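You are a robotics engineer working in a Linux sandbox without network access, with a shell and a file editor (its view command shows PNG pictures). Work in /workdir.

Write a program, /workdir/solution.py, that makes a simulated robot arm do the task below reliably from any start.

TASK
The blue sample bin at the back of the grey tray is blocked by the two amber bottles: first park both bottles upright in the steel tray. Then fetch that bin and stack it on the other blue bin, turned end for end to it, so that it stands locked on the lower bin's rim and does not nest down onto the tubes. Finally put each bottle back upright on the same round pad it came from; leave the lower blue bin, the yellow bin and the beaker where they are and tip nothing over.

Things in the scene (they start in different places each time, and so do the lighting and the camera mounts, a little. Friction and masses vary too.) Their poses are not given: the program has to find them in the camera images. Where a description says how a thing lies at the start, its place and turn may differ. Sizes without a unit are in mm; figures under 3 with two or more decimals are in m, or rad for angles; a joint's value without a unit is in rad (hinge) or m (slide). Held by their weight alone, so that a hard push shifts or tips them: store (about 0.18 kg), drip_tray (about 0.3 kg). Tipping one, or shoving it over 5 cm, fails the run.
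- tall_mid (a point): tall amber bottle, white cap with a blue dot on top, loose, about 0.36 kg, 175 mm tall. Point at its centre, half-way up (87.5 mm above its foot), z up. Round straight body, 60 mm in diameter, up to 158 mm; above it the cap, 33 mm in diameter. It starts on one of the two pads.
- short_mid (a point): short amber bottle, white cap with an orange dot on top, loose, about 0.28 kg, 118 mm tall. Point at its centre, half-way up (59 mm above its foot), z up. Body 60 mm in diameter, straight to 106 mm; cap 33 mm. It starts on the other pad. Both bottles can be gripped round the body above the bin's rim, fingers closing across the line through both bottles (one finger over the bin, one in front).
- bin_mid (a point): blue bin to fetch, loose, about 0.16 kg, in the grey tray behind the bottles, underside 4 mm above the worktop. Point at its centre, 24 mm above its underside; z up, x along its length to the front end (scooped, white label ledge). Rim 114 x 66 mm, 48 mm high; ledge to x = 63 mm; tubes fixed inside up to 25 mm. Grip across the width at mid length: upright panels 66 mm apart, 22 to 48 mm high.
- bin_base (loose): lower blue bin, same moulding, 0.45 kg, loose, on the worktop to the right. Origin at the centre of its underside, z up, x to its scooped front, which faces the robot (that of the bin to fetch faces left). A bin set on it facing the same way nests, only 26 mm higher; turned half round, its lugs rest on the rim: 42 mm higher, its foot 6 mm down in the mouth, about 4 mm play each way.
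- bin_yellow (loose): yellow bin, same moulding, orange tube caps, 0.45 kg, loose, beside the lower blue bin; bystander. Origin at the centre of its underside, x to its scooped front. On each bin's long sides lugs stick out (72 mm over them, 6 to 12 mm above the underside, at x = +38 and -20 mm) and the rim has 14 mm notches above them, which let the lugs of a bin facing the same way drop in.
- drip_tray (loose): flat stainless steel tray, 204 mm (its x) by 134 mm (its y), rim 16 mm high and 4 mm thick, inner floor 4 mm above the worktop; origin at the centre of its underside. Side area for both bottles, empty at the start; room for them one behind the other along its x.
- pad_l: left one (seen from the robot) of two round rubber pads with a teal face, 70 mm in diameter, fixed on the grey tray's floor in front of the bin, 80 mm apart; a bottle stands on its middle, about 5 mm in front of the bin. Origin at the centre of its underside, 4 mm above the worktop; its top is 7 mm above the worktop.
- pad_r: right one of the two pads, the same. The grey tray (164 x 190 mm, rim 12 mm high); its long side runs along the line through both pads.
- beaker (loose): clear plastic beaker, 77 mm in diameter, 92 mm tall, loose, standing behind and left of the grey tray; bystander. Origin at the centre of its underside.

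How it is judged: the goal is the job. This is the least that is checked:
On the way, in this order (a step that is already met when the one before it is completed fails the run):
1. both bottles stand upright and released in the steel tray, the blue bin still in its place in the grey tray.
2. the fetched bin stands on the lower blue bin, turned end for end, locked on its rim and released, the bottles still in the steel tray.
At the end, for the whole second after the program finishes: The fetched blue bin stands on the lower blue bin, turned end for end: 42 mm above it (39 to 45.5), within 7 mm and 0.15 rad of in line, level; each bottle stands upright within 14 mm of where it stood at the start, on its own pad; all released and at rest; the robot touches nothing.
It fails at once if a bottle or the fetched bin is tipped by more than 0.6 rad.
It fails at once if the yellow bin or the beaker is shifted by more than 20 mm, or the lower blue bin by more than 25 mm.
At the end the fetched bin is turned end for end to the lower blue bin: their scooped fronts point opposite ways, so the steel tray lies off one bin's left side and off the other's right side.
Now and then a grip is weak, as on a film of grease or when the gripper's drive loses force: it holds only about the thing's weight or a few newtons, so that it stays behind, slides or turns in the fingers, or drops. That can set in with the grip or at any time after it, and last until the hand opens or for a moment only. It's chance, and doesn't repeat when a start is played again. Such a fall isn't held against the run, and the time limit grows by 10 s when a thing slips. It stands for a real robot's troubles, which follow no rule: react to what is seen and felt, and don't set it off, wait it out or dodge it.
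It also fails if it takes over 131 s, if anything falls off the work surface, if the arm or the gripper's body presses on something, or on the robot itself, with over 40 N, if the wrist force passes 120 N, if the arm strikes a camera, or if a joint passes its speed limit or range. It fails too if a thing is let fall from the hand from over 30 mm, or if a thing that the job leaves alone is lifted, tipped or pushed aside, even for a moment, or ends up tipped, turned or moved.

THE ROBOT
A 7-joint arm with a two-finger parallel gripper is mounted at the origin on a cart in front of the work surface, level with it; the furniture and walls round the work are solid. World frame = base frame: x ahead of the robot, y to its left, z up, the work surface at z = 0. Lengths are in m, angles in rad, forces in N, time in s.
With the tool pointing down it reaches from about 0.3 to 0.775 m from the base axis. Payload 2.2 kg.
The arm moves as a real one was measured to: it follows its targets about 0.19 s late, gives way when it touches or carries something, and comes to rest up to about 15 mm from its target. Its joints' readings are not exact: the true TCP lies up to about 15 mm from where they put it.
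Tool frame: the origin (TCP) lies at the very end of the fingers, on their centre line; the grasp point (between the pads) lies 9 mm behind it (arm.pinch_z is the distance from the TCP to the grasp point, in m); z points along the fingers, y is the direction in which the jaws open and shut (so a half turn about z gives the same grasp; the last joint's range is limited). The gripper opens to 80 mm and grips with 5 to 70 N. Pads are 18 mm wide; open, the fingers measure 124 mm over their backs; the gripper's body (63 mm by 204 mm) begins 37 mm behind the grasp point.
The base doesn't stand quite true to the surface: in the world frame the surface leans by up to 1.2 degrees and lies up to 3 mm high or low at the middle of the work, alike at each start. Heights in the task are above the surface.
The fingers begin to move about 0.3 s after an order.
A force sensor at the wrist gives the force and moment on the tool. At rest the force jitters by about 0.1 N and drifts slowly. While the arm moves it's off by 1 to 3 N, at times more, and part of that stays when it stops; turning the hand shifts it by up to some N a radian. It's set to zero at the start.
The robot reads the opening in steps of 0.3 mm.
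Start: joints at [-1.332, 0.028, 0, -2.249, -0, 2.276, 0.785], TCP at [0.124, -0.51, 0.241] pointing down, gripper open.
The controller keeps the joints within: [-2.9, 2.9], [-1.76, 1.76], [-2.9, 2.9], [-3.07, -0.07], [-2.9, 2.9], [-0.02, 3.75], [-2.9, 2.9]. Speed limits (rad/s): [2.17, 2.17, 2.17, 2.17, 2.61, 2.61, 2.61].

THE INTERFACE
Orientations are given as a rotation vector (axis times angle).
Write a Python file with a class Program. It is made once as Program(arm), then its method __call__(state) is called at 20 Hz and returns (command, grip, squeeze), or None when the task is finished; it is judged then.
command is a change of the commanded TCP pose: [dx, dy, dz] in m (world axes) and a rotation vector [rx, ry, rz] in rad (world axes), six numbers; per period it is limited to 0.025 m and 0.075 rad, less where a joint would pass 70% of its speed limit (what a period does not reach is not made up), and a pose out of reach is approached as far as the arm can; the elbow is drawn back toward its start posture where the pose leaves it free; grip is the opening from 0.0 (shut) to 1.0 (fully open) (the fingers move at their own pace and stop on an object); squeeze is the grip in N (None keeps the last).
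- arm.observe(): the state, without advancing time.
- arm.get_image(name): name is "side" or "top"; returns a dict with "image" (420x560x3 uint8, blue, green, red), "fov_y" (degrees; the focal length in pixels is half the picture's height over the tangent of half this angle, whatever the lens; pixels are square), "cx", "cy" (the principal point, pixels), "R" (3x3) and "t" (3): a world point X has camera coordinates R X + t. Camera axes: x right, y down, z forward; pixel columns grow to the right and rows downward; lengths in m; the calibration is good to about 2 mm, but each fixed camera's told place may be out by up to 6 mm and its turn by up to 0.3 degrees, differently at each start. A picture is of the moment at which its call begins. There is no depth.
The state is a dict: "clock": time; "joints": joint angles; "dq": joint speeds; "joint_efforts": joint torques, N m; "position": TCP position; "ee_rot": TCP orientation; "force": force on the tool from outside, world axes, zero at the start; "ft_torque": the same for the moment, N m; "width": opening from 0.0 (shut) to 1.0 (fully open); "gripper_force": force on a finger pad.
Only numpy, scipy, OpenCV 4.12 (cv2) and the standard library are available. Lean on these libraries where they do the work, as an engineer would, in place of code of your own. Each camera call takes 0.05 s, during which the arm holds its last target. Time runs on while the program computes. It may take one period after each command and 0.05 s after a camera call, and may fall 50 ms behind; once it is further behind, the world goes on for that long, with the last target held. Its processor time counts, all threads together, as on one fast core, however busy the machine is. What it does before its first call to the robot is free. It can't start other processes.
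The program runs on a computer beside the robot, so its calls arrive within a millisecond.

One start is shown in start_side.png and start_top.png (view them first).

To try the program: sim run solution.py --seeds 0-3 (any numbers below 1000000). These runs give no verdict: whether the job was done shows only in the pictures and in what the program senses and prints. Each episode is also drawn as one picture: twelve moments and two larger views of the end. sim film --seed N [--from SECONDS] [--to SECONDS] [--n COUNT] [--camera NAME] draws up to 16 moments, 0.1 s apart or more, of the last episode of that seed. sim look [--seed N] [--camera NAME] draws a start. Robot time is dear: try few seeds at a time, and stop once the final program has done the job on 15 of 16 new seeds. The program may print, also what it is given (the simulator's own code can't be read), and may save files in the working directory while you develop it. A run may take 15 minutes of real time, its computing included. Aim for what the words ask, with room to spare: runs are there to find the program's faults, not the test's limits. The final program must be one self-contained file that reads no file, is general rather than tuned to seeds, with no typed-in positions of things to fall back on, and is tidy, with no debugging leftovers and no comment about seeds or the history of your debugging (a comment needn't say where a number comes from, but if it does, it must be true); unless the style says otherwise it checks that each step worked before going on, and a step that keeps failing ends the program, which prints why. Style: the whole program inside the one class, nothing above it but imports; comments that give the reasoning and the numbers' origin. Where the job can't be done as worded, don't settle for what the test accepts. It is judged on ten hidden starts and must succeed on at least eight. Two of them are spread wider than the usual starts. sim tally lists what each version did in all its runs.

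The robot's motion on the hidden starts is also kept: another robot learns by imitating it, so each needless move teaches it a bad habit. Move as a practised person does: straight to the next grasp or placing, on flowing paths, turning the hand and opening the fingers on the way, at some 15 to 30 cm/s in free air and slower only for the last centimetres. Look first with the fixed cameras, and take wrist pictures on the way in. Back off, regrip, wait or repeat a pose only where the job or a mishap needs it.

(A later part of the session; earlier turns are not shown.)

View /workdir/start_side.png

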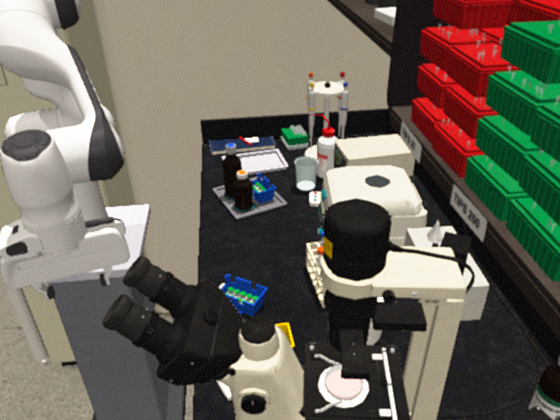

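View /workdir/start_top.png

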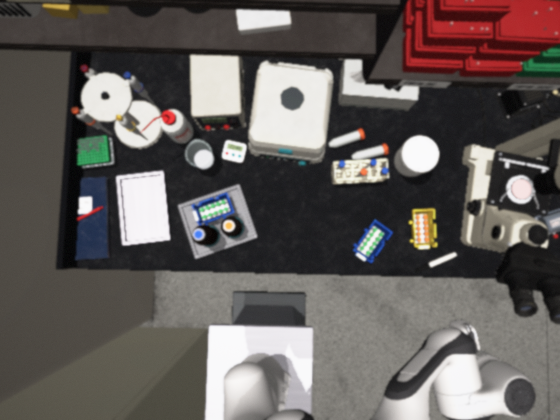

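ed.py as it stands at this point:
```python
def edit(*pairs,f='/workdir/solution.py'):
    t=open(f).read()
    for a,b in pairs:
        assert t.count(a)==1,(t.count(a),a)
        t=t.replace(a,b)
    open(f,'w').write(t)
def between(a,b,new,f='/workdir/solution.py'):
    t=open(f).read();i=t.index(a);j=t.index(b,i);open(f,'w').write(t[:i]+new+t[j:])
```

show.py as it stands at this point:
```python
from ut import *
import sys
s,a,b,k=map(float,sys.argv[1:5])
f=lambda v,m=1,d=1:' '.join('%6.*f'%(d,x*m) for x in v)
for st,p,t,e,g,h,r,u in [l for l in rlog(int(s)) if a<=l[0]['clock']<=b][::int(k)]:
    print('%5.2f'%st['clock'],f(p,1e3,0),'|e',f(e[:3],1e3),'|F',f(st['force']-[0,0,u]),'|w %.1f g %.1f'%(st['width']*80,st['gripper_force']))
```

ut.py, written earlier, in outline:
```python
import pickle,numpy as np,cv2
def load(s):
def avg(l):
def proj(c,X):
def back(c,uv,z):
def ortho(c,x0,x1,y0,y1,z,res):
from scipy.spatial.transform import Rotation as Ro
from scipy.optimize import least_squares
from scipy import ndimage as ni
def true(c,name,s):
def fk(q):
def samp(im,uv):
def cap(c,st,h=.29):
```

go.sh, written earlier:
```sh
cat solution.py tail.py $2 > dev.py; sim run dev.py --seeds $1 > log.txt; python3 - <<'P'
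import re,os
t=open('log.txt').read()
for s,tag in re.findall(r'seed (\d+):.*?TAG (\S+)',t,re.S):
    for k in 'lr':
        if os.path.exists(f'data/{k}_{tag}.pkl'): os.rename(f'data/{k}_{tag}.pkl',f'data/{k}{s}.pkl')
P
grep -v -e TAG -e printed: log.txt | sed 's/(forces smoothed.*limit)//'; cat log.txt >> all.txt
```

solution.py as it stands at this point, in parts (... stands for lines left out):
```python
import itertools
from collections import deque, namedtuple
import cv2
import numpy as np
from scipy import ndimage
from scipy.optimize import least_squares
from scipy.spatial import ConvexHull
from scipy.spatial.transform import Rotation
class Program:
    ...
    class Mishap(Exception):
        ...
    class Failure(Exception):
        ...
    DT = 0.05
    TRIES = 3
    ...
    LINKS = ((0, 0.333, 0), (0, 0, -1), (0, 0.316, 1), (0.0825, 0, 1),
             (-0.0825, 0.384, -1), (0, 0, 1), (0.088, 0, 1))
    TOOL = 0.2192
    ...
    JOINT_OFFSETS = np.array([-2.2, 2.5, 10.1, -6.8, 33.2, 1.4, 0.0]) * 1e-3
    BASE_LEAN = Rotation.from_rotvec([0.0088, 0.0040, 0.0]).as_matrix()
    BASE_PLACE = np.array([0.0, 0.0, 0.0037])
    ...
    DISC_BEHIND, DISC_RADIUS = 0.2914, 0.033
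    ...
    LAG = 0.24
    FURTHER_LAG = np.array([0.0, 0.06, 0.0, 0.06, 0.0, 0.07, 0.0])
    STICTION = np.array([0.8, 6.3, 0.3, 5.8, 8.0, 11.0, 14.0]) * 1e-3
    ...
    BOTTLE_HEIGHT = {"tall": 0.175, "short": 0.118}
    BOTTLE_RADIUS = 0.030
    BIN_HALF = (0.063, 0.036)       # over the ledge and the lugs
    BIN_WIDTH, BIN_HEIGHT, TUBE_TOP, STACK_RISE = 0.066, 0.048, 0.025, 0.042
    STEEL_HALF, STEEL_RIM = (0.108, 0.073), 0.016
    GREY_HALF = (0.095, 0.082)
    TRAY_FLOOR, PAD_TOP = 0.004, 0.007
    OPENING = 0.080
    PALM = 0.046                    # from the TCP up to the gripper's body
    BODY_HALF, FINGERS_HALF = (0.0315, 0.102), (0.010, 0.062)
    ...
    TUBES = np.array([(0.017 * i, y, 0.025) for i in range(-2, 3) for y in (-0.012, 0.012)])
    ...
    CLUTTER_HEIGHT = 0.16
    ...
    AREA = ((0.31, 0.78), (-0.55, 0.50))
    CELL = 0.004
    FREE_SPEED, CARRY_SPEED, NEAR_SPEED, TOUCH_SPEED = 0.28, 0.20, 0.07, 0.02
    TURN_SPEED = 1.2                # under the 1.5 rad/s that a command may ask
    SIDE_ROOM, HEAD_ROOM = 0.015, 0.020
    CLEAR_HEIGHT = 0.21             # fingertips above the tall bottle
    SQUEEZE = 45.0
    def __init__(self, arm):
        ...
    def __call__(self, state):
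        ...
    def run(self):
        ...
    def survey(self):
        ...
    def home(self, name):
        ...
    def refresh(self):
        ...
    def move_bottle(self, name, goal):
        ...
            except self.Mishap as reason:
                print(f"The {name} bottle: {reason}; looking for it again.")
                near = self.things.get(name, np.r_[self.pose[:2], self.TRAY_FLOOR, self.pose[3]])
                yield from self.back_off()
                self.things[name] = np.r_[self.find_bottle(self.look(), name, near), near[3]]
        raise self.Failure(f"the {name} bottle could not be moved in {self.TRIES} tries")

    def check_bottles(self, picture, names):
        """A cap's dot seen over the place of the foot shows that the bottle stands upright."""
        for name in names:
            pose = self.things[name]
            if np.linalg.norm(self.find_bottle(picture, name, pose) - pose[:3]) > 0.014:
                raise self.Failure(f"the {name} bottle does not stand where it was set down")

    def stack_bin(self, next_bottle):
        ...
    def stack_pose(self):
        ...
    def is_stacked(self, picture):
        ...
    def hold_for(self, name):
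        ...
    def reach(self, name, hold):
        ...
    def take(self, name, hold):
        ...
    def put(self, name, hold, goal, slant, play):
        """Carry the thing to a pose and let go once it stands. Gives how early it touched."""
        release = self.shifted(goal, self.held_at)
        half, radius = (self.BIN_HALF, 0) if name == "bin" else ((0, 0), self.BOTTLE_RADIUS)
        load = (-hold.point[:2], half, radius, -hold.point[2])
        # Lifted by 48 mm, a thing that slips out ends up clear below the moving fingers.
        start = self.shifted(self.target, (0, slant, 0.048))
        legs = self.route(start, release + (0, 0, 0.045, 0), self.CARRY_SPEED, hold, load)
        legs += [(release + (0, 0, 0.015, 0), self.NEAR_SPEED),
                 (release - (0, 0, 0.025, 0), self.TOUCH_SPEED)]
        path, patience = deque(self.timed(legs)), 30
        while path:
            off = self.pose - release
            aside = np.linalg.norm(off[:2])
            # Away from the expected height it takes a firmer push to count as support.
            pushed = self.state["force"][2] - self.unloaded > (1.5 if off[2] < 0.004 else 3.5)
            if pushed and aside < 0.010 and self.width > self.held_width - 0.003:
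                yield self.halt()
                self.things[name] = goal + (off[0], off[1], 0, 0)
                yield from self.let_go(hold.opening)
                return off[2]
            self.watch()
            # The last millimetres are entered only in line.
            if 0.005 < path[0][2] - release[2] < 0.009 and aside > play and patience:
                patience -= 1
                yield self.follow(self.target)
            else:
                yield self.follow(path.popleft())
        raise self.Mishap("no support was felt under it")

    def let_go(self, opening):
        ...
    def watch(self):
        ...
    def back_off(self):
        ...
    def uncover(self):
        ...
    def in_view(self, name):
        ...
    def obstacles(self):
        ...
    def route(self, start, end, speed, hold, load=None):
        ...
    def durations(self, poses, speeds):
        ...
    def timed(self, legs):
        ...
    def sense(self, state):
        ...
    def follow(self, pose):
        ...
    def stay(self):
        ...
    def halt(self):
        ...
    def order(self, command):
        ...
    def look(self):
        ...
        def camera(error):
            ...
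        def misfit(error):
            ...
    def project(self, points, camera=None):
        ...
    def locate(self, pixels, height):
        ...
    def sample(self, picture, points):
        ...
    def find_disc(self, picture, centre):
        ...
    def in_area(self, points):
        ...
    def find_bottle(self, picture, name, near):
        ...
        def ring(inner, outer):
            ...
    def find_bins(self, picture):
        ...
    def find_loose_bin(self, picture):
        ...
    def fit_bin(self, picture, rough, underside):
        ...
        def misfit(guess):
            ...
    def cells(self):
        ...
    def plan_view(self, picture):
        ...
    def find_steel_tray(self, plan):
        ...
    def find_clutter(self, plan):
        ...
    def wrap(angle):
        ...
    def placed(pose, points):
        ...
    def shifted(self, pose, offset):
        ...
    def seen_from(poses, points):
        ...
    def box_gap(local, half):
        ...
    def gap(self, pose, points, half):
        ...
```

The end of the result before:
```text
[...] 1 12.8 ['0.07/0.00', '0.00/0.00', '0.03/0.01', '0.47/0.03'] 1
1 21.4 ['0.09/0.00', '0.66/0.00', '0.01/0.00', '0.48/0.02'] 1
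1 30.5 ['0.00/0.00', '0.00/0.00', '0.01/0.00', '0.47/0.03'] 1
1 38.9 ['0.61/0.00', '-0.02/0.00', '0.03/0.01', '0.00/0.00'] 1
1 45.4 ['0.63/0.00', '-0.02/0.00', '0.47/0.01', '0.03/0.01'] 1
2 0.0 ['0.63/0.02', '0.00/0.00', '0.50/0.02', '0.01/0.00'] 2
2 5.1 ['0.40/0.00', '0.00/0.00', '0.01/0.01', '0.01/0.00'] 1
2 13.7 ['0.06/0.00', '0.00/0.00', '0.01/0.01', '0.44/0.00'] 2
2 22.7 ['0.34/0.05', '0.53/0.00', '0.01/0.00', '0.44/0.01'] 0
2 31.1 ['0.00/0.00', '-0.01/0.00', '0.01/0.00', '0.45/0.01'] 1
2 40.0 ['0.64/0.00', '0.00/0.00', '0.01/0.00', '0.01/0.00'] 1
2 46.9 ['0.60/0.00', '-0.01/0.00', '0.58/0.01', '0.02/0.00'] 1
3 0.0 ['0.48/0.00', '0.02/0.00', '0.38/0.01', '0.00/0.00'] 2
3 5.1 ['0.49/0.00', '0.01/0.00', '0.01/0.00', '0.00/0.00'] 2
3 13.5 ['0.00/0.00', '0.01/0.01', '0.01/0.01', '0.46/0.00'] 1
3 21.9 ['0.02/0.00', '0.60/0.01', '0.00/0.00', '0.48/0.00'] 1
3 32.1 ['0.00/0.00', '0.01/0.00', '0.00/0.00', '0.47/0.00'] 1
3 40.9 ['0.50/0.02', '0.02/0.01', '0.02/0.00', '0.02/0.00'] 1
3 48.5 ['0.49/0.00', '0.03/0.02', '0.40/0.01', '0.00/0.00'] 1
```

```bash
cd /workdir; sed -i '/self.dbg/d' solution.py; python3 - <<'E'
from ed import *
between("    def pick(","    def check_bottles","""    def take(s,name,hold):
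        yield from super().take(name,hold); s._say('gripped',name,'w %.1f'%(s.width*1e3),'err',((s.pose-s.target)*1e3).round(1),'n',len(s.sightings))
    def put(s,name,hold,goal,**k):
        r=yield from super().put(name,hold,goal,**k); s._say('  down',((s.things[name]-goal)[:2]*1e3).round(1),'early %.1f'%(r*1e3)); return r
    def back_off(s):
        s._say('BACKOFF'); yield from super().back_off()
""",f='tail.py')
E
sh go.sh 4-7; sh go.sh 0
```

```text
seed 4: ran (56.42 s, 0.07 s of it while the program computed)
  peaks : {'wrist_N': 8.14, 'joint_speed': 0.63}
    4.82 gripped short w 59.1 err [ 1.1 -1.2  2.1  4.1] n 5
    10.72   down [0.7 0.6] early 0.5
    14.22      seen short [ 0.8 -1.1]
    14.82 gripped tall w 59.1 err [ 0.4 -1.2  1.6  5.4] n 6
    21.22   down [ 1.3 -0.2] early 0.6
    24.77      seen tall [ 1.4 -2.1]
    24.77      seen short [ 1.2 -1. ]
    25.37 gripped bin w 5.8 err [1.4 0.1 1.  0.9] n 7
    31.77   down [ 1.5 -0.3] early -0.2
    36.17      STACK [[1.4 0.4]] 0.002
    36.87 gripped tall w 59.1 err [ 1.5 -0.   0.7  0.1] n 8
    43.07   down [ 1.2 -0.1] early -0.4
    46.62      seen tall [-1.2  0.8]
    47.22 gripped short w 59.1 err [ 0.6  0.5  1.4 -3.1] n 8
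    53.02   down [ 1.4 -0.2] early -0.4
    55.07      seen short [1. 2.]
    55.07      seen tall [-1.1  0.8]
    55.07      STACK [[1.4 0.3]] 0.002
    Done: the bin is stacked and both bottles are back on their pads.
seed 5: ran (54.86 s, 0.06 s of it while the program computed)
  peaks : {'wrist_N': 8.12, 'joint_speed': 0.66}
    4.91 gripped tall w 59.1 err [ 0.1 -0.3  0.8 -0.1] n 5
    11.01   down [2.5 0.4] early 1.2
    14.51      seen tall [ 1.1 -3.2]
    15.11 gripped short w 59.1 err [ 1.3 -0.5  1.3  3.4] n 6
    21.26   down [1.3 0.5] early 0.5
    24.56      seen tall [ 1.3 -2.8]
    24.56      seen short [ 0.7 -1. ]
    25.06 gripped bin w 65.4 err [1.2 0.  1.4 8.5] n 7
    31.06   down [0.5 0.5] early -0.4
    35.16      STACK [[0.7 0.6]] -0.011
    35.86 gripped short w 59.1 err [ 2.2  0.2  1.8 -1.3] n 7
    41.86   down [ 2.  -0.5] early -0.4
    45.36      seen short [-0.3  0. ]
    45.96 gripped tall w 59.1 err [ 1.5  0.3 -0.1 -2.5] n 7
    51.91   down [-1.  -0.1] early -1.1
    53.51      seen tall [-0.1  0.7]
    53.51      seen short [-0.2  0.1]
    53.51      STACK [[0.9 0.5]] -0.010
    Done: the bin is stacked and both bottles are back on their pads.
seed 6: ran (54.7 s, 0.05 s of it while the program computed)
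  peaks : {'wrist_N': 7.98, 'joint_speed': 0.63}
    5.00 gripped tall w 59.1 err [ 1.1 -0.2  0.6  3.4] n 5
    10.95   down [1.5 0.5] early 0.5
    14.60      seen tall [ 1.2 -1.3]
    15.20 gripped short w 59.1 err [0.7 0.7 1.1 5. ] n 6
    20.95   down [-0.1  0.7] early 0.5
    24.60      seen tall [ 1.3 -1.1]
    24.60      seen short [ 1.  -0.6]
    25.20 gripped bin w 5.8 err [ 1.1  0.3  0.6 -0.8] n 7
    31.10   down [0.6 0.9] early -0.5
    35.10      STACK [[3.6 0.4]] 0.011
    35.80 gripped short w 59.1 err [1.8 0.3 1.6 5. ] n 7
    41.65   down [1.9 0.2] early -0.3
    45.30      seen short [ 0.2 -0.5]
    45.90 gripped tall w 59.1 err [ 1.   1.   0.5 -8.3] n 7
    51.85   down [-1.  -0.8] early -0.8
    53.35      seen tall [0.1 0.6]
    53.35      seen short [ 0.1 -0.7]
    53.35      STACK [[3.6 0.3]] 0.011
    Done: the bin is stacked and both bottles are back on their pads.
seed 7: ran (55.45 s, 0.05 s of it while the program computed)
  peaks : {'wrist_N': 8.24, 'joint_speed': 0.6}
    5.30 gripped short w 59.1 err [ 1.2 -0.2  1.4  3.2] n 5
    11.15   down [0.9 1.6] early 0.6
    14.65      seen short [1.8 0.4]
    15.25 gripped tall w 59.1 err [-0.7 -0.4  1.1  4.8] n 6
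    20.95   down [1.4 1. ] early 0.8
    24.45      seen tall [ 0.6 -2.2]
    24.45      seen short [1.6 0.1]
    25.05 gripped bin w 5.8 err [2.  0.1 0.8 3. ] n 7
    31.70   down [0.9 0.2] early -0.3
    36.20      STACK [[4.1 2.1]] 0.013
    36.90 gripped tall w 59.1 err [2.1 0.1 0.5 3. ] n 7
    42.55   down [-0.8 -0.6] early -0.5
    46.05      seen tall [ 0.2 -0.1]
    46.65 gripped short w 59.1 err [ 1.2  0.3  1.7 -3.5] n 8
    52.30   down [1.6 0.6] early -0.6
    54.10      seen short [1.1 1.5]
    54.10      seen tall [0.2 0.1]
    54.10      STACK [[4.  2.1]] 0.013
    Done: the bin is stacked and both bottles are back on their pads.
seed 4 drawn, picture: /workdir/pics/film_38_4.png
seed 5 drawn, picture: /workdir/pics/film_38_5.png
seed 6 drawn, picture: /workdir/pics/film_38_6.png
seed 7 drawn, picture: /workdir/pics/film_38_7.png
4 run
seed 0: ran (53.47 s, 0.07 s of it while the program computed)
  peaks : {'wrist_N': 8.69, 'joint_speed': 0.57}
    4.97 gripped short w 59.1 err [ 1.1 -0.9  2.   0.6] n 5
    10.62   down [0.8 0.7] early 0.4
    13.97      seen short [1.6 0.2]
    14.57 gripped tall w 59.1 err [ 0.2 -0.4  1.4  1.8] n 6
    20.67   down [ 1.4 -0.3] early 0.4
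    24.07      seen tall [ 0.9 -1.2]
    24.07      seen short [1.6 0.3]
    24.67 gripped bin w 5.8 err [ 1.4 -0.3  1.   3. ] n 7
    30.22   down [0.8 0.6] early -0.5
    33.92      STACK [[0.6 1.6]] 0.003
    34.62 gripped tall w 59.1 err [0.6 0.1 0.7 0.2] n 9
    40.57   down [1.6 0.4] early -0.3
    43.92      seen tall [-1.2  0.7]
    44.52 gripped short w 59.1 err [ 0.8  0.5  1.4 -4.1] n 10
    50.07   down [1.3 0.4] early -0.3
    52.12      seen short [0.9 2.3]
    52.12      seen tall [-1.2  0.8]
    52.12      STACK [[0.7 1.6]] 0.004
    Done: the bin is stacked and both bottles are back on their pads.
seed 0 drawn, picture: /workdir/pics/film_39_0.png
1 run
```

```bash
cd /workdir; python3 show.py 7 23.5 32.5 4; cat > an.py <<'E'
from ut import *
import sys
from solution import Program
class Arm:
    def observe(s): return st
    def get_image(s,n): return im
for s in map(int,sys.argv[1:]):
  P=Program(Arm());pics=pickle.load(open(f'data/r{s}.pkl','rb'))[0];_,st,im=pics[0];P.survey();ims=[]
  for _,st,im in pics[1:]:
    if st['clock']<26: P.refresh()
  c=true(im,'top',s);Rr=c['R']@P.BASE_LEAN.T;cam=(Rr,P.BASE_PLACE-Rr.T@c['t']);est=P.camera;o=[]
  for n in('bin','base'):
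    X=P.things[n][:3]+[0,0,.025];u=P.project(X,est);P.camera=cam;o.append((X-P.locate(u,X[2]))[:2]*1e3)
  print(s,'est-true',*o,'campos',(est[1]-cam[1])*1e3,'disc res',np.array([(P.locate(u,X[2])-X)[:2]*1e3 for X,u in P.sightings]).round(1).tolist())
E
python3 an.py 0 1 2 3 4 5 6 7
```

```text
23.50    470    155     86   1660 |e   -1.1    5.1    0.4 |F   -0.7   -1.3   -0.7 |w 29.9 g 0.0
23.70    470    158     76   1696 |e   -1.1    0.5   -3.2 |F   -0.8   -0.5    0.2 |w 29.9 g 0.0
23.90    469    161     63   1703 |e   -0.4   -2.3   -4.9 |F   -0.9   -0.1   -0.3 |w 29.9 g 0.0
24.10    469    159     48   1704 |e   -0.3   -0.4   -3.3 |F   -0.8   -0.8   -0.1 |w 29.9 g 0.0
24.30    470    158     38   1704 |e   -1.0    0.9   -1.5 |F   -0.8   -0.6    0.5 |w 29.9 g 0.0
24.55    470    158     35   1707 |e   -1.7    0.0   -1.3 |F   -1.2   -0.7    0.2 |w 29.9 g 0.0
24.75    471    159     35   1709 |e   -1.9   -0.3   -1.4 |F   -1.1   -0.6    0.3 |w 27.9 g 0.0
24.95    471    158     35   1704 |e   -2.0   -0.0   -1.0 |F   -0.8   -0.5    0.2 |w 9.6 g 0.2
25.15    471    159     35   1697 |e   -2.0   -0.2   -0.7 |F   -1.2   -0.9    1.0 |w 5.8 g 44.0
25.35    471    159     35   1694 |e   -1.9   -0.3   -0.5 |F   -0.6   -0.7    1.0 |w 5.8 g 43.9
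25.55    470    158     35   1695 |e   -1.0   -0.0    4.0 |F   -1.1   -0.8   -1.3 |w 5.8 g 43.9
25.75    469    157     45   1695 |e   -0.6    1.3    8.5 |F   -1.2   -0.5   -2.0 |w 5.8 g 43.9
25.95    472    155     66   1677 |e   -2.6    1.1    3.8 |F   -1.3   -0.4   -1.0 |w 5.8 g 43.9
26.15    470    153     78   1669 |e   -0.4   -2.2   -0.9 |F   -1.0   -0.5   -0.7 |w 5.8 g 43.9
26.35    467    152     76   1665 |e    2.9   -0.4    0.4 |F   -1.1   -0.4   -1.3 |w 5.8 g 43.9
26.55    467    151     76   1662 |e    2.8    0.5    0.5 |F   -0.8   -0.4   -1.1 |w 5.8 g 43.9
26.75    467    150     76   1660 |e    2.8    0.8    0.5 |F   -0.8   -0.2   -1.1 |w 5.8 g 43.9
26.95    467    150     76   1659 |e    2.8    1.0    0.6 |F   -0.8   -0.4   -1.4 |w 5.8 g 43.9
27.15    467    150     77   1659 |e    2.3    0.9    0.3 |F   -0.6   -0.7   -1.2 |w 5.8 g 43.9
27.35    468    151     77   1659 |e    1.3    0.4   -0.4 |F   -0.7   -0.3   -1.3 |w 5.8 g 43.9
27.55    469    147     78   1639 |e    0.6    3.4   -0.9 |F   -1.2    0.3   -1.8 |w 5.8 g 43.9
27.75    477    121     86   1503 |e   -3.1    1.8    1.7 |F   -1.6    0.1   -1.1 |w 5.8 g 43.9
27.95    484     83     94   1311 |e   -5.6    2.0    0.1 |F   -0.4   -1.5   -2.3 |w 5.8 g 43.9
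28.15    487     45    100   1112 |e   -3.1    0.3   -0.4 |F   -1.6   -0.9   -2.1 |w 5.8 g 43.9
28.35    490     10    108    912 |e   -0.6   -4.0   -1.7 |F   -0.7    0.4   -1.1 |w 5.8 g 43.9
28.55    496    -29    116    704 |e   -1.0   -3.6   -3.6 |F   -1.8    0.2   -1.4 |w 5.8 g 43.9
28.75    499    -70    124    498 |e    1.0   -1.5   -5.1 |F   -0.5   -0.3   -0.6 |w 5.8 g 43.9
28.95    502   -111    128    289 |e    3.7   -0.1   -2.5 |F   -0.6   -0.5   -1.4 |w 5.8 g 43.9
29.15    509   -149    131     83 |e    1.8   -0.8    0.1 |F   -0.8    0.1   -1.7 |w 5.8 g 43.9
29.35    517   -188    137   -120 |e   -0.7   -1.6    0.5 |F   -0.1    0.5   -1.0 |w 5.8 g 43.9
29.55    523   -226    143   -320 |e   -1.5   -1.7    0.6 |F    0.3   -0.1   -1.2 |w 5.8 g 43.9
29.75    527   -259    140   -475 |e   -0.9   -0.2    2.3 |F    0.1   -0.8   -0.6 |w 5.8 g 43.9
29.95    527   -272    124   -549 |e    1.0    0.3    2.9 |F   -0.3   -0.2   -0.5 |w 5.8 g 43.9
30.15    528   -271    105   -563 |e   -0.1   -2.2    2.8 |F   -0.4    0.3   -1.6 |w 5.8 g 43.9
30.35    529   -270     93   -561 |e   -1.3   -2.6    1.2 |F   -0.5    0.0   -1.8 |w 5.8 g 43.9
30.55    530   -272     88   -564 |e   -1.7   -0.8   -1.7 |F   -0.2    0.4   -1.2 |w 5.8 g 43.9
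30.75    529   -273     84   -564 |e   -1.4   -0.2   -2.4 |F   -0.9    0.3   -1.0 |w 5.8 g 43.9
30.95    529   -273     79   -561 |e   -1.2   -0.3   -1.6 |F   -0.3    0.0   -1.4 |w 5.8 g 43.9
31.15    529   -272     74   -559 |e   -0.8   -0.5   -0.5 |F   -0.0   -0.1   -1.1 |w 5.8 g 43.9
31.35    529   -273     72   -559 |e    0.0    0.0    0.0 |F   -1.1    1.1    3.5 |w 5.8 g 44.1
31.55    530   -274     73   -557 |e    0.0    0.0    0.0 |F   -0.8    0.8    1.7 |w 5.8 g 44.0
31.75    530   -274     72   -557 |e    0.1    0.1    0.2 |F   -0.3    0.2    0.2 |w 16.6 g 0.0
31.95    531   -275     72   -557 |e   -0.9    0.5    0.1 |F   -0.3    0.4    0.1 |w 29.7 g 0.0
32.15    533   -275     76   -557 |e   -2.5    1.1   -0.6 |F   -0.3    0.3   -0.3 |w 29.9 g 0.0
32.35    531   -275     86   -558 |e   -1.1    0.8    1.1 |F   -0.7    0.1   -0.3 |w 29.9 g 0.0
0 est-true [-0.33 -1.37] [-0.54 -1.07] campos [ 1.41 -2.12 -0.46] disc res [[-0.1, 0.6], [0.3, 1.3], [-0.4, 1.8], [-0.1, 1.6], [-0.4, 1.2], [0.1, 1.6], [-0.2, 1.4]]
1 est-true [-0.04 -1.96] [ 0.1 -2. ] campos [ 1.07 -0.6  -0.03] disc res [[-0.6, 2.8], [0.1, 1.3], [-0.5, 1.0], [-0.7, 1.8], [-0.1, 1.6], [-0.2, 1.7], [-0.2, 1.6], [-0.2, 1.6]]
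2 est-true [ 0.1  -1.72] [-0.12 -1.51] campos [ 1.3  -0.19 -0.13] disc res [[0.9, 1.5], [-0.2, 0.2], [-0.4, 0.0], [-0.9, 1.0], [-0.2, 1.5], [-0.1, 1.6], [-0.3, 1.9]]
3 est-true [-0.15 -2.55] [-0.22 -2.22] campos [ 1.1   0.29 -1.11] disc res [[-0.3, 1.0], [-0.0, 1.4], [-0.3, 1.1], [-0.9, 1.9], [0.1, 2.0], [0.0, 2.1], [-0.3, 1.7], [-0.4, 1.7]]
4 est-true [ 0.3  -1.99] [ 0.07 -1.64] campos [ 0.13 -1.25 -1.58] disc res [[-0.5, 0.7], [-0.1, 1.0], [-0.3, 1.7], [-0.1, 1.8], [-0.1, 1.4], [-0.2, 1.7], [-0.9, 1.7]]
5 est-true [ 0.   -1.87] [-0.5  -1.76] campos [ 1.13 -0.97  0.06] disc res [[0.8, 1.3], [0.1, 1.2], [-0.5, 1.7], [-0.5, 1.5], [-0.1, 1.5], [-0.1, 1.5], [-0.4, 1.2]]
6 est-true [ 0.97 -2.57] [ 1.04 -2.85] campos [-1.    0.13  0.9 ] disc res [[0.3, 2.3], [-0.1, 1.6], [-0.9, 2.2], [-0.3, 1.9], [-0.3, 1.6], [0.0, 1.9], [-0.8, 1.7]]
7 est-true [ 1.43 -1.63] [ 2.23 -1.24] campos [-3.99 -0.94 -1.45] disc res [[-0.1, 0.8], [-0.7, 1.8], [-0.4, 1.4], [0.5, 1.9], [0.3, 1.6], [0.2, 1.6], [0.1, 2.2]]
```

```bash
cd /workdir; cat > an2.py <<'E'
from ut import *
import sys
from solution import Program
class Arm:
    def observe(s): return st
    def get_image(s,n): return im
rows=[]
for s in map(int,sys.argv[1:]):
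  P=Program(Arm());pics,ev=pickle.load(open(f'data/r{s}.pkl','rb'));_,st,im=pics[0];P.survey()
  t=[t for t,a in ev if a[:2]==('gripped','bin')][0]
  for _,st,im in pics[1:]:
    if st['clock']<t: pic=P.refresh()
  x,y=np.meshgrid(np.arange(-290,290)*.00025,np.arange(180,-180,-1)*.00025);row=[]
  for p,pose in((P.first,P.things['bin']),(pic,P.things['bin']),(pics[-1][2]['image'].astype(np.float32),P.stack_pose())):
    w=P.sample(p,P.placed(pose,np.stack([x,y,x*0+.048],-1)));cv2.rectangle(w,(290-228,180-132),(290+228,180+132),(0,0,255));row.append(w)
  rows.append(np.hstack(row));print(s,P.state['joints'])
cv2.imwrite('pics/a.png',np.vstack(rows).clip(0,255).astype(np.uint8))
E
python3 an2.py 3 6 7 5 0
```

View /workdir/pics/a.png

```text
3 [ 0.24  0.51 -0.07 -2.23  0.02  2.74 -0.59]
6 [ 0.15  0.47 -0.   -2.37 -0.19  3.   -0.58]
7 [ 0.36  0.42 -0.07 -2.47 -0.25  3.06 -0.39]
5 [ 0.06  0.43 -0.01 -2.37 -0.04  2.81 -0.8 ]
0 [ 0.04  0.49 -0.09 -2.31 -0.17  2.96 -0.34]
```

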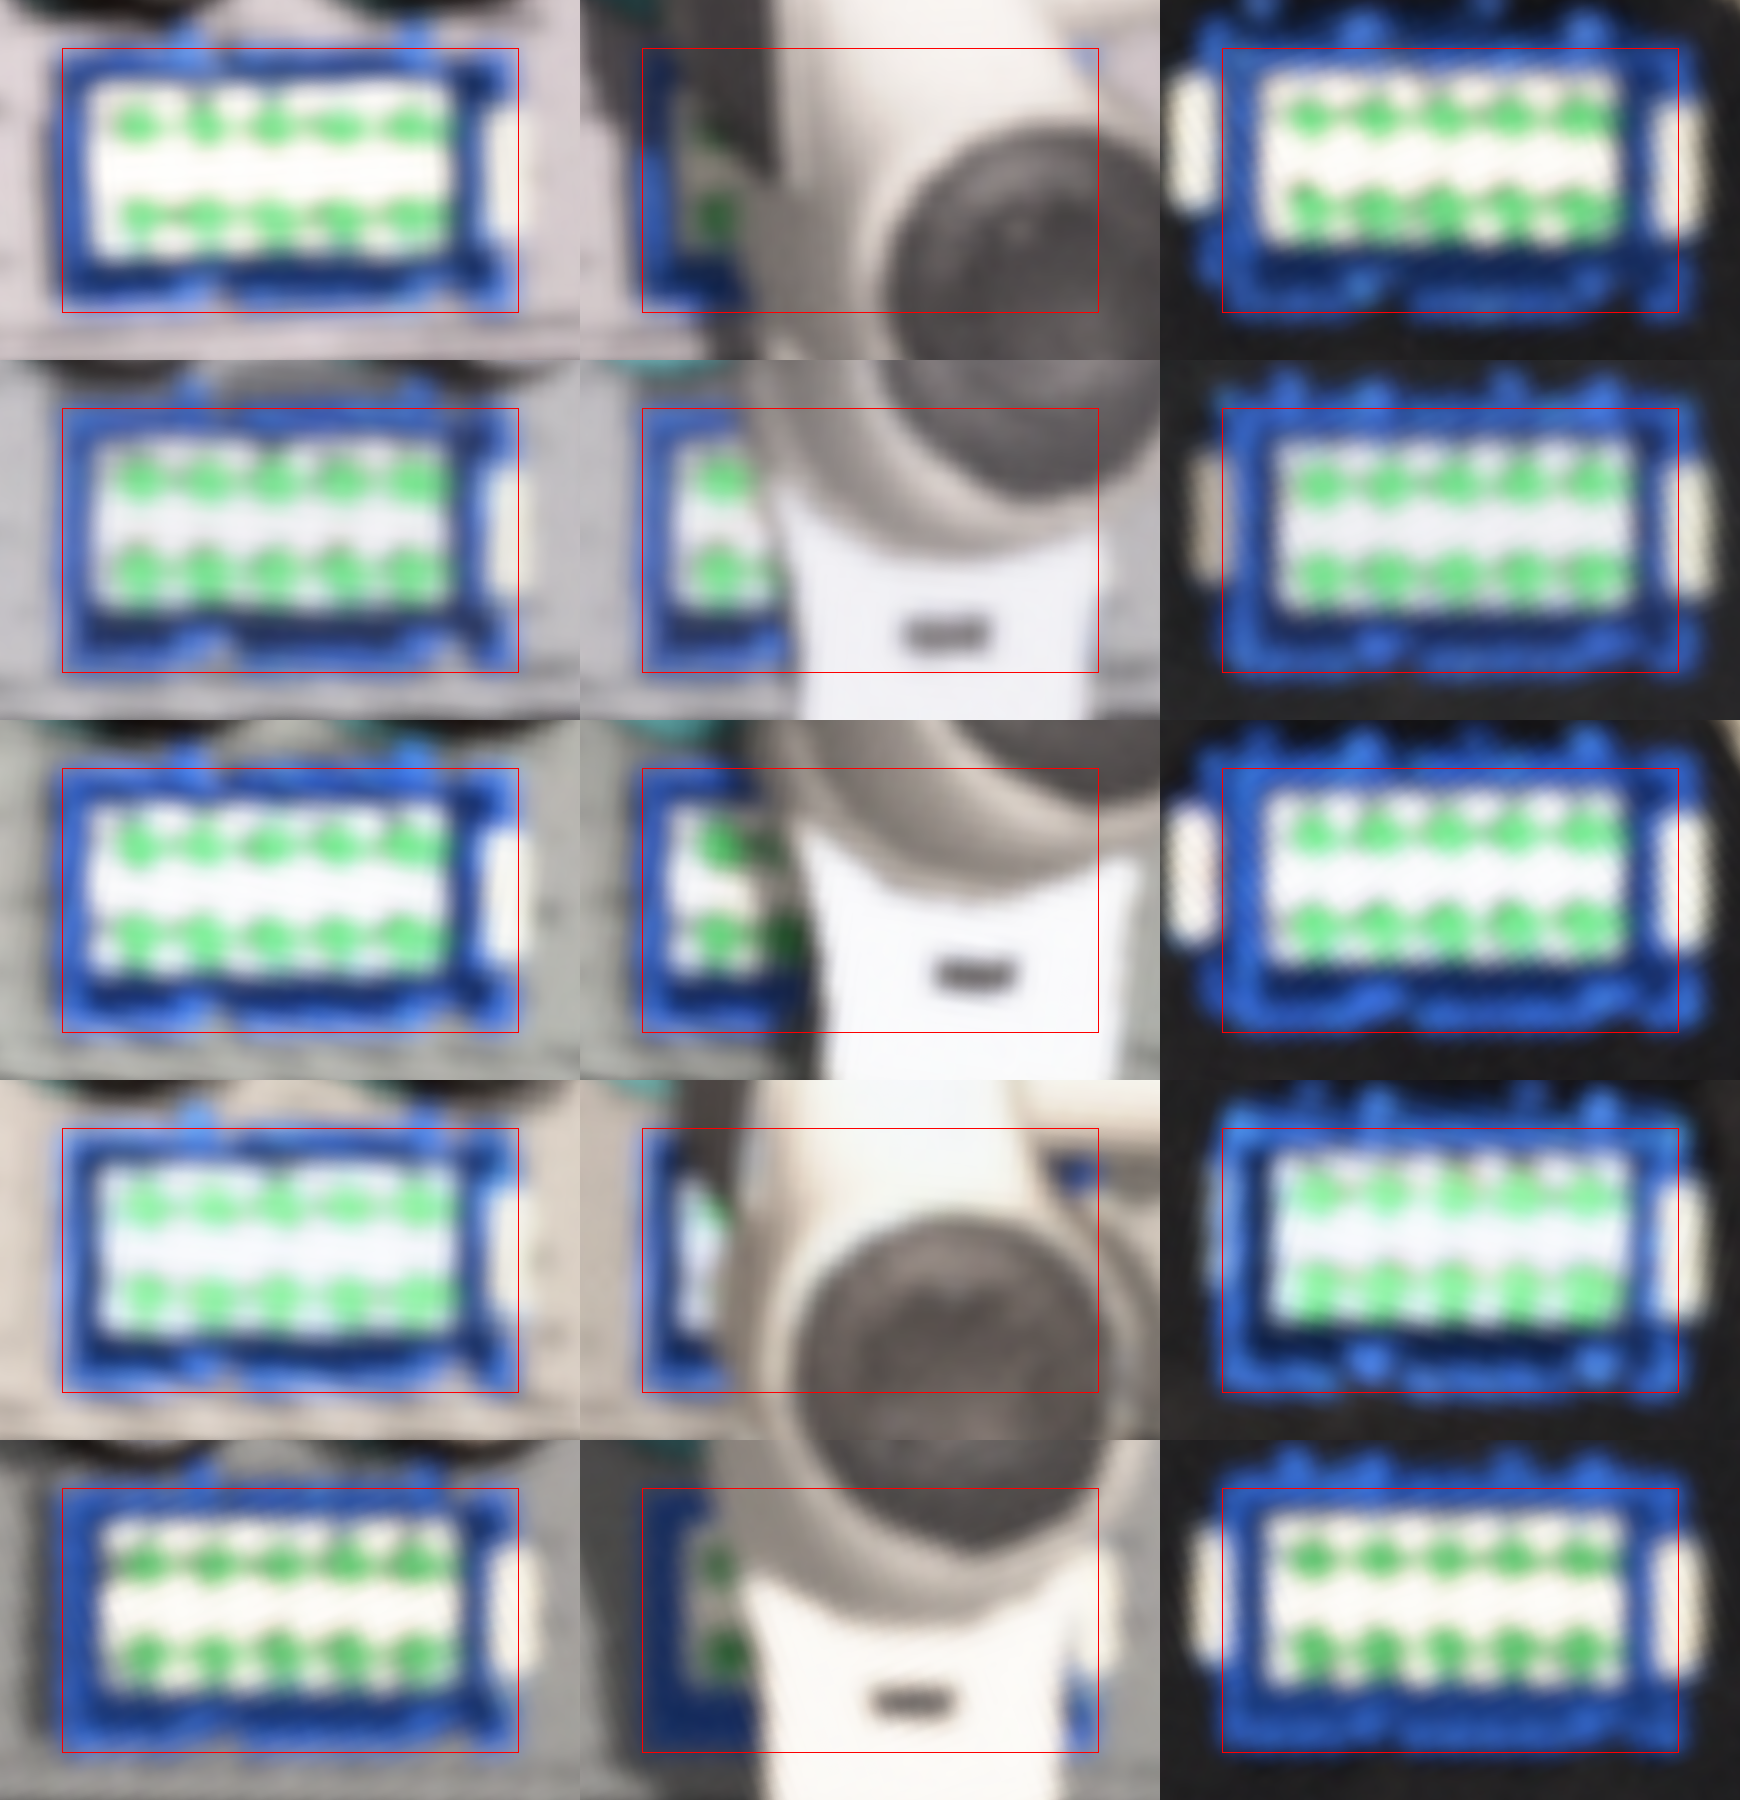

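```bash
cd /workdir; python3 - <<'E'
from ed import *
edit(("if 0.005 < path[0][2] - release[2] < 0.009 and aside > play and patience:","entering = np.linalg.norm(path[0] - release - (0, 0, 0.007, 0)) < 0.002\n            if entering and aside > play and patience:"))
E
sh go.sh 8-15
```

```text
seed 8: ran (44.42 s, 0.07 s of it while the program computed)
  peaks : {'wrist_N': 7.88, 'joint_speed': 0.68}
    4.87 gripped tall w 59.1 err [ 0.2 -0.2  0.8  1.3] n 6
    8.97   down [1.8 0.2] early 0.7
    12.32      seen tall [-0.1 -1.9]
    12.92 gripped short w 59.1 err [ 1.4 -0.4  1.2  2.3] n 7
    17.17   down [0.6 0. ] early 0.3
    20.52      seen tall [-0.1 -2.2]
    20.52      seen short [ 0.6 -0.6]
    21.02 gripped bin w 65.4 err [1.1 0.3 1.3 5. ] n 8
    24.97   down [0.9 0.7] early -0.1
    28.62      STACK [[1.2 0.5]] -0.006
    29.32 gripped short w 59.1 err [1.7 0.4 1.4 1.6] n 8
    33.62   down [ 2. -0.] early -0.4
    36.97      seen short [ 0.  -0.3]
    37.57 gripped tall w 59.1 err [ 1.2  0.4  0.1 -0.9] n 9
    41.52   down [-1.5 -0.7] early -0.8
    43.07      seen tall [0.7 1.1]
    43.07      seen short [ 0.2 -0.2]
    43.07      STACK [[1.3 0.4]] -0.006
    Done: the bin is stacked and both bottles are back on their pads.
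seed 9: ran (46.81 s, 0.06 s of it while the program computed)
  peaks : {'wrist_N': 6.84, 'joint_speed': 0.64}
    5.01 gripped tall w 59.1 err [ 0.4 -0.2  0.8  1.6] n 5
    9.21   down [1.3 0.6] early 0.6
    12.61      seen tall [ 0.  -2.6]
    13.21 gripped short w 59.1 err [1.2 0.  1.1 4.2] n 6
    17.31   down [0.8 0.5] early 0.3
    20.71      seen tall [ 0.2 -2.3]
    20.71      seen short [ 0.2 -1.4]
    21.21 gripped bin w 65.4 err [1.3 0.3 1.4 7. ] n 7
    27.21   down [-1.8  0.9] early -0.4
    31.06      STACK [[-1.8  0.4]] -0.004
    31.76 gripped short w 59.1 err [2.2 0.3 1.8 1.7] n 8
    35.76   down [1.6 0.3] early -0.1
    39.16      seen short [-0.7  0.1]
    39.76 gripped tall w 59.1 err [ 0.8  0.5  0.1 -2.2] n 8
    43.96   down [-1.1 -0.1] early -0.6
    45.46      seen tall [-1.4  0.6]
    45.46      seen short [-0.5  0.1]
    45.46      STACK [[-1.7  0.3]] -0.003
    Done: the bin is stacked and both bottles are back on their pads.
seed 10: ran (49.77 s, 0.07 s of it while the program computed)
  peaks : {'wrist_N': 7.83, 'joint_speed': 0.65}
    4.92 gripped short w 59.1 err [ 0.9 -0.7  2.   4. ] n 5
    9.37   down [1.3 0.8] early 0.7
    12.92      seen short [0. 1.]
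    13.52 gripped tall w 59.1 err [-0.3 -0.5  1.4  3.1] n 6
    18.42   down [1.8 0.1] early 0.8
    21.92      seen tall [-0.3 -0.7]
    21.92      seen short [-0.1  0.9]
    22.42 gripped bin w 65.4 err [1.4 0.1 1.7 3.3] n 7
    28.12   down [-1.   0.2] early -0.2
    32.47      STACK [[-3.1  1. ]] -0.003
    33.17 gripped tall w 59.1 err [ 3.1  0.9  1.  -1.9] n 7
    37.92   down [-0.5 -0.4] early -0.5
    41.47      seen tall [-1.1 -1.3]
    42.07 gripped short w 59.1 err [ 0.8  0.4  1.5 -1. ] n 8
    46.42   down [1.7 0.6] early -0.7
    48.42      seen short [ 0.4 -0.1]
    48.42      seen tall [-1.  -1.3]
    48.42      STACK [[-3.1  1.1]] -0.002
    Done: the bin is stacked and both bottles are back on their pads.
seed 11: ran (45.75 s, 0.05 s of it while the program computed)
  peaks : {'wrist_N': 7.89, 'joint_speed': 0.63}
    5.10 gripped tall w 59.1 err [0.9 0.1 0.6 3.4] n 4
    9.05   down [ 0.2 -0.1] early 0.6
    12.50      seen tall [-0.7 -1.7]
    13.10 gripped short w 59.1 err [0.9 0.4 1.2 6.8] n 6
    17.30   down [0.3 0.9] early 0.4
    20.70      seen tall [-0.9 -1.9]
    20.70      seen short [-0.5 -2.7]
    21.30 gripped bin w 5.8 err [ 1.7  0.5  0.9 -0.2] n 7
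    26.10   down [ 0.6 -0.1] early -0.5
    30.15      STACK [[1.1 1.5]] -0.000
    30.85 gripped short w 59.1 err [2.  0.5 1.8 2.6] n 7
    34.90   down [1.5 0.1] early -0.1
    38.30      seen short [-0.9  0.4]
    38.90 gripped tall w 59.1 err [ 0.5  1.  -0.   0.3] n 7
    42.95   down [-1.4 -0.3] early -0.4
    44.40      seen tall [-1.   0.3]
    44.40      seen short [-0.9  0.3]
    44.40      STACK [[1.2 1.4]] -0.000
    Done: the bin is stacked and both bottles are back on their pads.
seed 12: ran (49.37 s, 0.07 s of it while the program computed)
  peaks : {'wrist_N': 7.44, 'joint_speed': 0.68}
    4.92 gripped short w 59.1 err [ 1.1 -0.5  1.7  3.3] n 6
    9.52   down [ 1.1 -0.1] early 0.5
    13.07      seen short [2.2 0.2]
    13.67 gripped tall w 59.1 err [-0.4 -0.4  1.2  3. ] n 7
    18.27   down [1.8 0.2] early 0.8
    21.62      seen tall [ 0.9 -1.4]
    21.62      seen short [1.7 0.1]
    22.12 gripped bin w 65.4 err [1.5 0.3 1.6 7.9] n 8
    27.82   down [-1.6  0.7] early -0.3
    31.97      STACK [[-0.9  0.7]] -0.002
    32.67 gripped tall w 59.1 err [2.8 0.1 0.5 0.2] n 8
    37.17   down [-0.5 -1. ] early -0.4
    40.72      seen tall [-0.6 -1. ]
    41.32 gripped short w 59.1 err [1.4 0.1 1.8 0.8] n 9
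    46.02   down [1.2 0. ] early -0.6
    48.02      seen short [-0.7  0.5]
    48.02      seen tall [-0.5 -0.9]
    48.02      STACK [[-0.9  0.8]] -0.003
    Done: the bin is stacked and both bottles are back on their pads.
seed 13: ran (49.01 s, 0.06 s of it while the program computed)
  peaks : {'wrist_N': 7.17, 'joint_speed': 0.58}
    4.91 gripped short w 59.1 err [ 1.  -0.6  2.1  4.7] n 6
    9.26   down [1.3 0.8] early 0.9
    12.81      seen short [1.7 0.6]
    13.41 gripped tall w 59.1 err [-0.6 -0.3  1.3  5.7] n 7
    17.71   down [1.  0.4] early 0.9
    20.96      seen tall [ 1.2 -2.1]
    20.96      seen short [1.1 0.4]
    21.46 gripped bin w 65.4 err [1.7 0.  1.9 3.2] n 8
    27.31   down [-1.5  0.9] early -0.3
    31.51      STACK [[-0.5  0.8]] 0.009
    32.21 gripped tall w 59.1 err [ 2.8  0.2  1.  -2. ] n 8
    36.61   down [-0.6  0.1] early -0.6
    40.56      seen tall [-0.9  0.2]
    41.16 gripped short w 59.1 err [1.3 0.3 0.1 3.9] n 9
    45.71   down [1.5 1.2] early -0.7
    47.66      seen short [-0.2  0.8]
    47.66      seen tall [-0.9  0.2]
    47.66      STACK [[-0.4  0.9]] 0.009
    Done: the bin is stacked and both bottles are back on their pads.
seed 14: ran (50.62 s, 0.07 s of it while the program computed)
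  peaks : {'wrist_N': 6.83, 'joint_speed': 0.68}
    4.97 gripped tall w 59.1 err [ 0.1 -0.3  0.8 -0.1] n 5
    9.42   down [ 2.  -0.2] early 1.1
    13.07      seen tall [-0.1 -3.9]
    13.67 gripped short w 59.1 err [ 1.8 -0.6  1.4  1. ] n 6
    18.27   down [0.2 0.3] early 0.4
    21.92      seen tall [-0.  -3.5]
    21.92      seen short [ 0.4 -0.9]
    22.42 gripped bin w 65.4 err [1.4 0.1 1.4 5.2] n 7
    28.92   down [-1.6  1. ] early -0.0
    33.67      STACK [[-0.2  0.9]] -0.005
    34.37 gripped short w 59.1 err [ 2.3  0.6  2.4 -1.9] n 9
    39.07   down [ 2.2 -1. ] early -0.4
    42.72      seen short [-0.1 -0.5]
    43.32 gripped tall w 59.1 err [ 1.7 -0.2  0.1 -0.2] n 10
    47.67   down [-0.8 -0.7] early -1.0
    49.27      seen tall [-0.5  0.4]
    49.27      seen short [-0.1 -0.5]
    49.27      STACK [[-0.2  1. ]] -0.005
    Done: the bin is stacked and both bottles are back on their pads.
seed 15: ran (46.11 s, 0.06 s of it while the program computed)
  peaks : {'wrist_N': 6.98, 'joint_speed': 0.65}
    4.91 gripped tall w 59.1 err [ 1.1 -0.6  0.7  4.1] n 5
    9.26   down [1.1 0.2] early 0.5
    12.86      seen tall [-1.6 -1. ]
    13.46 gripped short w 59.1 err [ 1.9 -0.2  1.2  2.6] n 6
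    17.86   down [-0.1  0.7] early 0.3
    21.46      seen tall [-1.6 -1.8]
    21.46      seen short [-0.3 -1.8]
    22.06 gripped bin w 5.8 err [ 1.4  0.3  1.  -1.3] n 7
    26.11   down [ 1.  -0.6] early -0.4
    29.76      STACK [[ 1.4 -0.7]] 0.007
    30.46 gripped short w 59.1 err [1.6 0.5 1.6 2.7] n 9
    34.86   down [0.3 0.1] early -0.2
    38.41      seen short [-1.9  0.1]
    39.01 gripped tall w 59.1 err [ 1.   0.9  0.8 -3. ] n 9
    43.16   down [-2.1  0.2] early -0.5
    44.76      seen tall [ 0.1 -0.6]
    44.76      seen short [-2.   0.2]
    44.76      STACK [[ 1.5 -0.5]] 0.007
    Done: the bin is stacked and both bottles are back on their pads.
seed 8 drawn, picture: /workdir/pics/film_47_8.png
seed 9 drawn, picture: /workdir/pics/film_47_9.png
seed 10 drawn, picture: /workdir/pics/film_47_10.png
seed 11 drawn, picture: /workdir/pics/film_47_11.png
seed 12 drawn, picture: /workdir/pics/film_47_12.png
seed 13 drawn, picture: /workdir/pics/film_47_13.png
seed 14 drawn, picture: /workdir/pics/film_47_14.png
seed 15 drawn, picture: /workdir/pics/film_47_15.png
8 run
```

```bash
cd /workdir; python3 show.py 10 25.4 28 2; python3 show.py 9 24.4 27 2; python3 - <<'E'
from ut import *
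for s in range(16):
    L=rlog(s);seg=[];o=[]
    for l in L:
        if l[5]: seg.append(l)
        elif seg:
            F=np.array([k[0]['force'][2]-k[7] for k in seg]);o.append('g%.0f W%.1f max%.1f'%(min(k[0]['gripper_force'] for k in seg),np.median(F),F[14:-12].max()));seg=[]
    print(s,o)
E
```

```text
25.42    400   -268     92   -424 |e    1.2   -2.7   -4.1 |F   -0.1   -0.5   -1.4 |w 65.4 g 45.0
25.52    401   -268     85   -424 |e    0.2   -3.4   -2.0 |F    0.2   -0.6   -1.0 |w 65.4 g 45.0
25.62    401   -268     80   -423 |e   -0.4   -3.0   -0.3 |F    0.5   -0.4   -1.5 |w 65.4 g 45.0
25.72    402   -269     78   -427 |e   -0.6   -1.8    0.1 |F   -0.4   -0.6   -1.9 |w 65.4 g 45.0
25.82    402   -270     77   -435 |e   -1.0   -0.7   -0.4 |F   -0.4   -0.3   -1.1 |w 65.4 g 45.0
25.92    403   -271     78   -440 |e   -1.6    0.2   -0.7 |F   -0.2   -0.6   -0.9 |w 65.4 g 45.0
26.02    403   -271     77   -441 |e   -1.8    0.3   -1.2 |F    0.0   -0.2   -1.2 |w 65.4 g 45.0
26.12    403   -271     76   -442 |e   -1.7    0.1   -1.9 |F   -0.0   -0.5   -1.6 |w 65.4 g 45.0
26.22    403   -271     75   -442 |e   -2.0   -0.2   -1.5 |F   -0.0   -0.1   -1.6 |w 65.4 g 45.0
26.32    403   -271     75   -442 |e   -2.4   -0.3   -1.5 |F   -0.1   -0.6   -1.5 |w 65.4 g 45.0
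26.42    403   -271     75   -439 |e   -2.5   -0.0   -1.4 |F    0.2   -0.5   -1.3 |w 65.4 g 45.0
26.52    403   -271     75   -436 |e   -2.4    0.4   -1.3 |F    0.2   -0.6   -1.3 |w 65.4 g 45.0
26.62    403   -272     75   -435 |e   -2.2    0.8   -1.2 |F    0.2   -0.6   -1.5 |w 65.4 g 45.0
26.72    403   -272     75   -433 |e   -2.1    1.0   -1.1 |F    0.1   -0.5   -1.4 |w 65.4 g 45.0
26.82    403   -272     75   -433 |e   -2.1    1.1   -1.0 |F    0.1   -0.3   -1.3 |w 65.4 g 45.0
26.92    403   -272     75   -432 |e   -2.1    1.0   -0.9 |F    0.1   -0.6   -1.4 |w 65.4 g 45.0
27.02    403   -272     75   -431 |e   -2.1    1.0   -0.7 |F   -0.3   -0.5   -1.6 |w 65.4 g 45.0
27.12    403   -272     75   -431 |e   -2.0    1.0   -0.6 |F    0.2   -0.5   -1.5 |w 65.4 g 45.0
27.22    403   -272     74   -431 |e   -1.7    0.9   -0.3 |F    0.2   -0.7   -1.3 |w 65.4 g 45.0
27.32    402   -272     74   -431 |e   -1.2    0.8    0.0 |F    0.3   -0.5   -1.2 |w 65.4 g 45.0
27.42    401   -271     73   -431 |e   -0.3    0.4    0.7 |F   -0.1   -0.2   -1.4 |w 65.4 g 45.0
27.52    400   -271     71   -431 |e    1.0   -0.2    0.8 |F    0.0   -0.2   -1.0 |w 65.4 g 45.0
27.62    400   -271     68   -431 |e    1.2   -0.3    1.2 |F    0.9   -1.2   -1.1 |w 65.4 g 45.0
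27.72    400   -271     67   -431 |e    0.0    0.0    0.0 |F   -0.3   -0.4    3.5 |w 65.4 g 45.0
27.82    400   -271     67   -430 |e    0.0    0.0    0.0 |F   -0.5    0.0    4.2 |w 65.4 g 45.0
27.92    400   -271     67   -430 |e    0.0    0.0    0.0 |F   -0.7   -0.0    4.1 |w 65.4 g 45.0
24.41    462   -222     85    -97 |e   -0.4   -2.4    0.1 |F    0.2    0.5   -1.8 |w 65.4 g 44.9
24.51    462   -222     80   -100 |e   -0.8   -2.7    0.6 |F   -0.1    0.6   -2.0 |w 65.4 g 44.9
24.61    462   -222     78   -108 |e   -0.9   -2.0    0.5 |F   -0.2    0.5   -1.9 |w 65.4 g 44.9
24.71    462   -223     77   -114 |e   -1.0   -1.3   -0.7 |F   -0.5    0.7   -1.2 |w 65.4 g 44.9
24.81    463   -224     77   -117 |e   -1.6   -0.5   -0.9 |F   -0.6    0.7   -1.3 |w 65.4 g 44.9
24.91    464   -224     78   -118 |e   -2.3    0.0   -1.1 |F   -0.4    0.5   -1.3 |w 65.4 g 44.9
25.01    464   -224     77   -119 |e   -2.7    0.1   -0.9 |F   -0.5    0.4   -1.3 |w 65.4 g 44.9
25.11    465   -224     77   -119 |e   -3.0   -0.1   -0.8 |F   -0.9    0.6   -1.0 |w 65.4 g 44.9
25.21    465   -224     77   -116 |e   -3.1   -0.1   -0.6 |F   -0.5    0.9   -1.4 |w 65.4 g 44.9
25.31    464   -225     77   -113 |e   -3.0    0.1   -0.4 |F   -0.6    0.3   -1.2 |w 65.4 g 44.9
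25.41    464   -225     77   -111 |e   -2.7    0.4   -0.2 |F   -0.8    0.5   -1.4 |w 65.4 g 44.9
25.51    464   -225     76   -110 |e   -2.5    0.6   -0.0 |F   -0.5    0.3   -1.3 |w 65.4 g 44.9
25.61    464   -225     76   -110 |e   -2.3    0.8    0.2 |F   -0.3    0.3   -1.3 |w 65.4 g 44.9
25.71    464   -225     76   -109 |e   -2.2    0.8    0.4 |F   -0.2    0.5   -1.3 |w 65.4 g 44.9
25.81    464   -225     76   -109 |e   -2.0    0.8    0.6 |F   -0.3    0.4   -1.3 |w 65.4 g 44.9
25.91    463   -225     76   -108 |e   -1.9    0.8    0.7 |F   -0.3    0.5   -1.2 |w 65.4 g 44.9
26.01    463   -225     76   -108 |e   -1.8    0.8    0.9 |F   -0.5    0.4   -1.2 |w 65.4 g 44.9
26.11    463   -225     75   -108 |e   -1.7    0.8    1.1 |F   -0.4    0.3   -1.1 |w 65.4 g 44.9
26.21    462   -225     75   -108 |e   -0.8    0.5    1.7 |F   -0.2    0.2   -1.0 |w 65.4 g 44.9
26.31    461   -224     73   -108 |e    0.9   -0.2    1.1 |F   -0.1    0.4   -1.4 |w 65.4 g 44.9
26.41    459   -224     72   -108 |e    2.1   -0.7    0.3 |F   -0.4    0.7   -1.6 |w 65.4 g 44.9
26.51    459   -224     71   -108 |e    2.0   -0.8   -0.8 |F   -0.2    0.5   -1.0 |w 65.4 g 44.9
26.61    460   -224     70   -108 |e    1.8   -0.8   -1.6 |F   -0.3    0.5   -1.3 |w 65.4 g 44.9
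26.71    460   -224     68   -108 |e    1.8   -0.8   -1.6 |F   -0.4    0.3   -1.5 |w 65.4 g 44.9
26.81    460   -224     67   -108 |e    0.0    0.0    0.0 |F   -1.9    0.6    3.5 |w 65.4 g 44.9
26.91    460   -224     67   -107 |e    0.0    0.0    0.0 |F   -1.9    1.1    4.7 |w 65.4 g 44.9
0 ['g45 W-1.9 max2.7', 'g45 W-3.7 max0.9', 'g44 W-1.0 max-0.0', 'g45 W-4.0 max-3.2', 'g45 W-2.6 max-1.7']
1 ['g45 W-2.7 max-1.8', 'g45 W-4.3 max-3.5', 'g45 W-1.6 max-0.7', 'g45 W-3.8 max-2.8', 'g45 W-2.8 max-0.9']
2 ['g45 W-2.6 max-1.5', 'g45 W-4.2 max-2.8', 'g45 W-1.5 max-0.6', 'g45 W-4.2 max-3.2', 'g45 W-2.7 max-1.8']
3 ['g45 W-2.4 max-1.6', 'g45 W-4.2 max-2.7', 'g45 W-1.6 max-0.7', 'g45 W-4.2 max-2.9', 'g45 W-2.5 max-1.5']
4 ['g45 W-1.9 max3.0', 'g45 W-3.3 max1.8', 'g44 W-2.0 max-0.8', 'g45 W-3.7 max-2.5', 'g45 W-2.3 max-0.9']
5 ['g45 W-3.1 max-0.7', 'g45 W-1.6 max3.5', 'g45 W-1.0 max0.3', 'g45 W-2.3 max-0.5', 'g45 W-3.4 max-2.2']
6 ['g45 W-3.8 max-1.8', 'g45 W-2.1 max0.8', 'g44 W-1.4 max-0.4', 'g45 W-2.7 max-1.4', 'g45 W-4.2 max-3.3']
7 ['g45 W-2.8 max0.9', 'g45 W-2.2 max2.0', 'g44 W-1.2 max0.1', 'g45 W-3.2 max-1.8', 'g45 W-3.0 max-1.8']
8 ['g45 W-2.5 max-1.3', 'g45 W-2.1 max-1.1', 'g45 W-1.2 max-0.8', 'g45 W-2.1 max-1.1', 'g45 W-3.5 max-2.2']
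9 ['g45 W-4.2 max-3.3', 'g45 W-2.0 max-0.8', 'g45 W-1.3 max-0.1', 'g45 W-2.1 max-0.5', 'g45 W-4.0 max-3.1']
10 ['g45 W-2.0 max-0.7', 'g45 W-3.8 max-3.0', 'g45 W-1.2 max-0.3', 'g45 W-3.4 max-1.8', 'g45 W-2.3 max-1.1']
11 ['g45 W-4.2 max-2.6', 'g45 W-2.4 max-1.5', 'g44 W-1.2 max-0.0', 'g45 W-2.5 max-1.3', 'g45 W-4.1 max-3.1']
12 ['g45 W-1.7 max-0.1', 'g45 W-2.6 max-1.6', 'g45 W-1.4 max-0.2', 'g45 W-3.1 max-2.0', 'g45 W-2.1 max-1.0']
13 ['g45 W-2.8 max-1.5', 'g45 W-3.5 max-2.6', 'g45 W-1.2 max-0.2', 'g45 W-3.5 max-2.5', 'g45 W-2.9 max-2.1']
14 ['g45 W-3.8 max-2.6', 'g45 W-2.9 max-1.8', 'g45 W-1.4 max-0.0', 'g45 W-3.0 max-1.8', 'g45 W-4.1 max-2.7']
15 ['g45 W-2.4 max-1.7', 'g45 W-2.2 max-1.2', 'g44 W-1.4 max-0.7', 'g45 W-2.6 max-1.7', 'g45 W-2.7 max-1.5']
```

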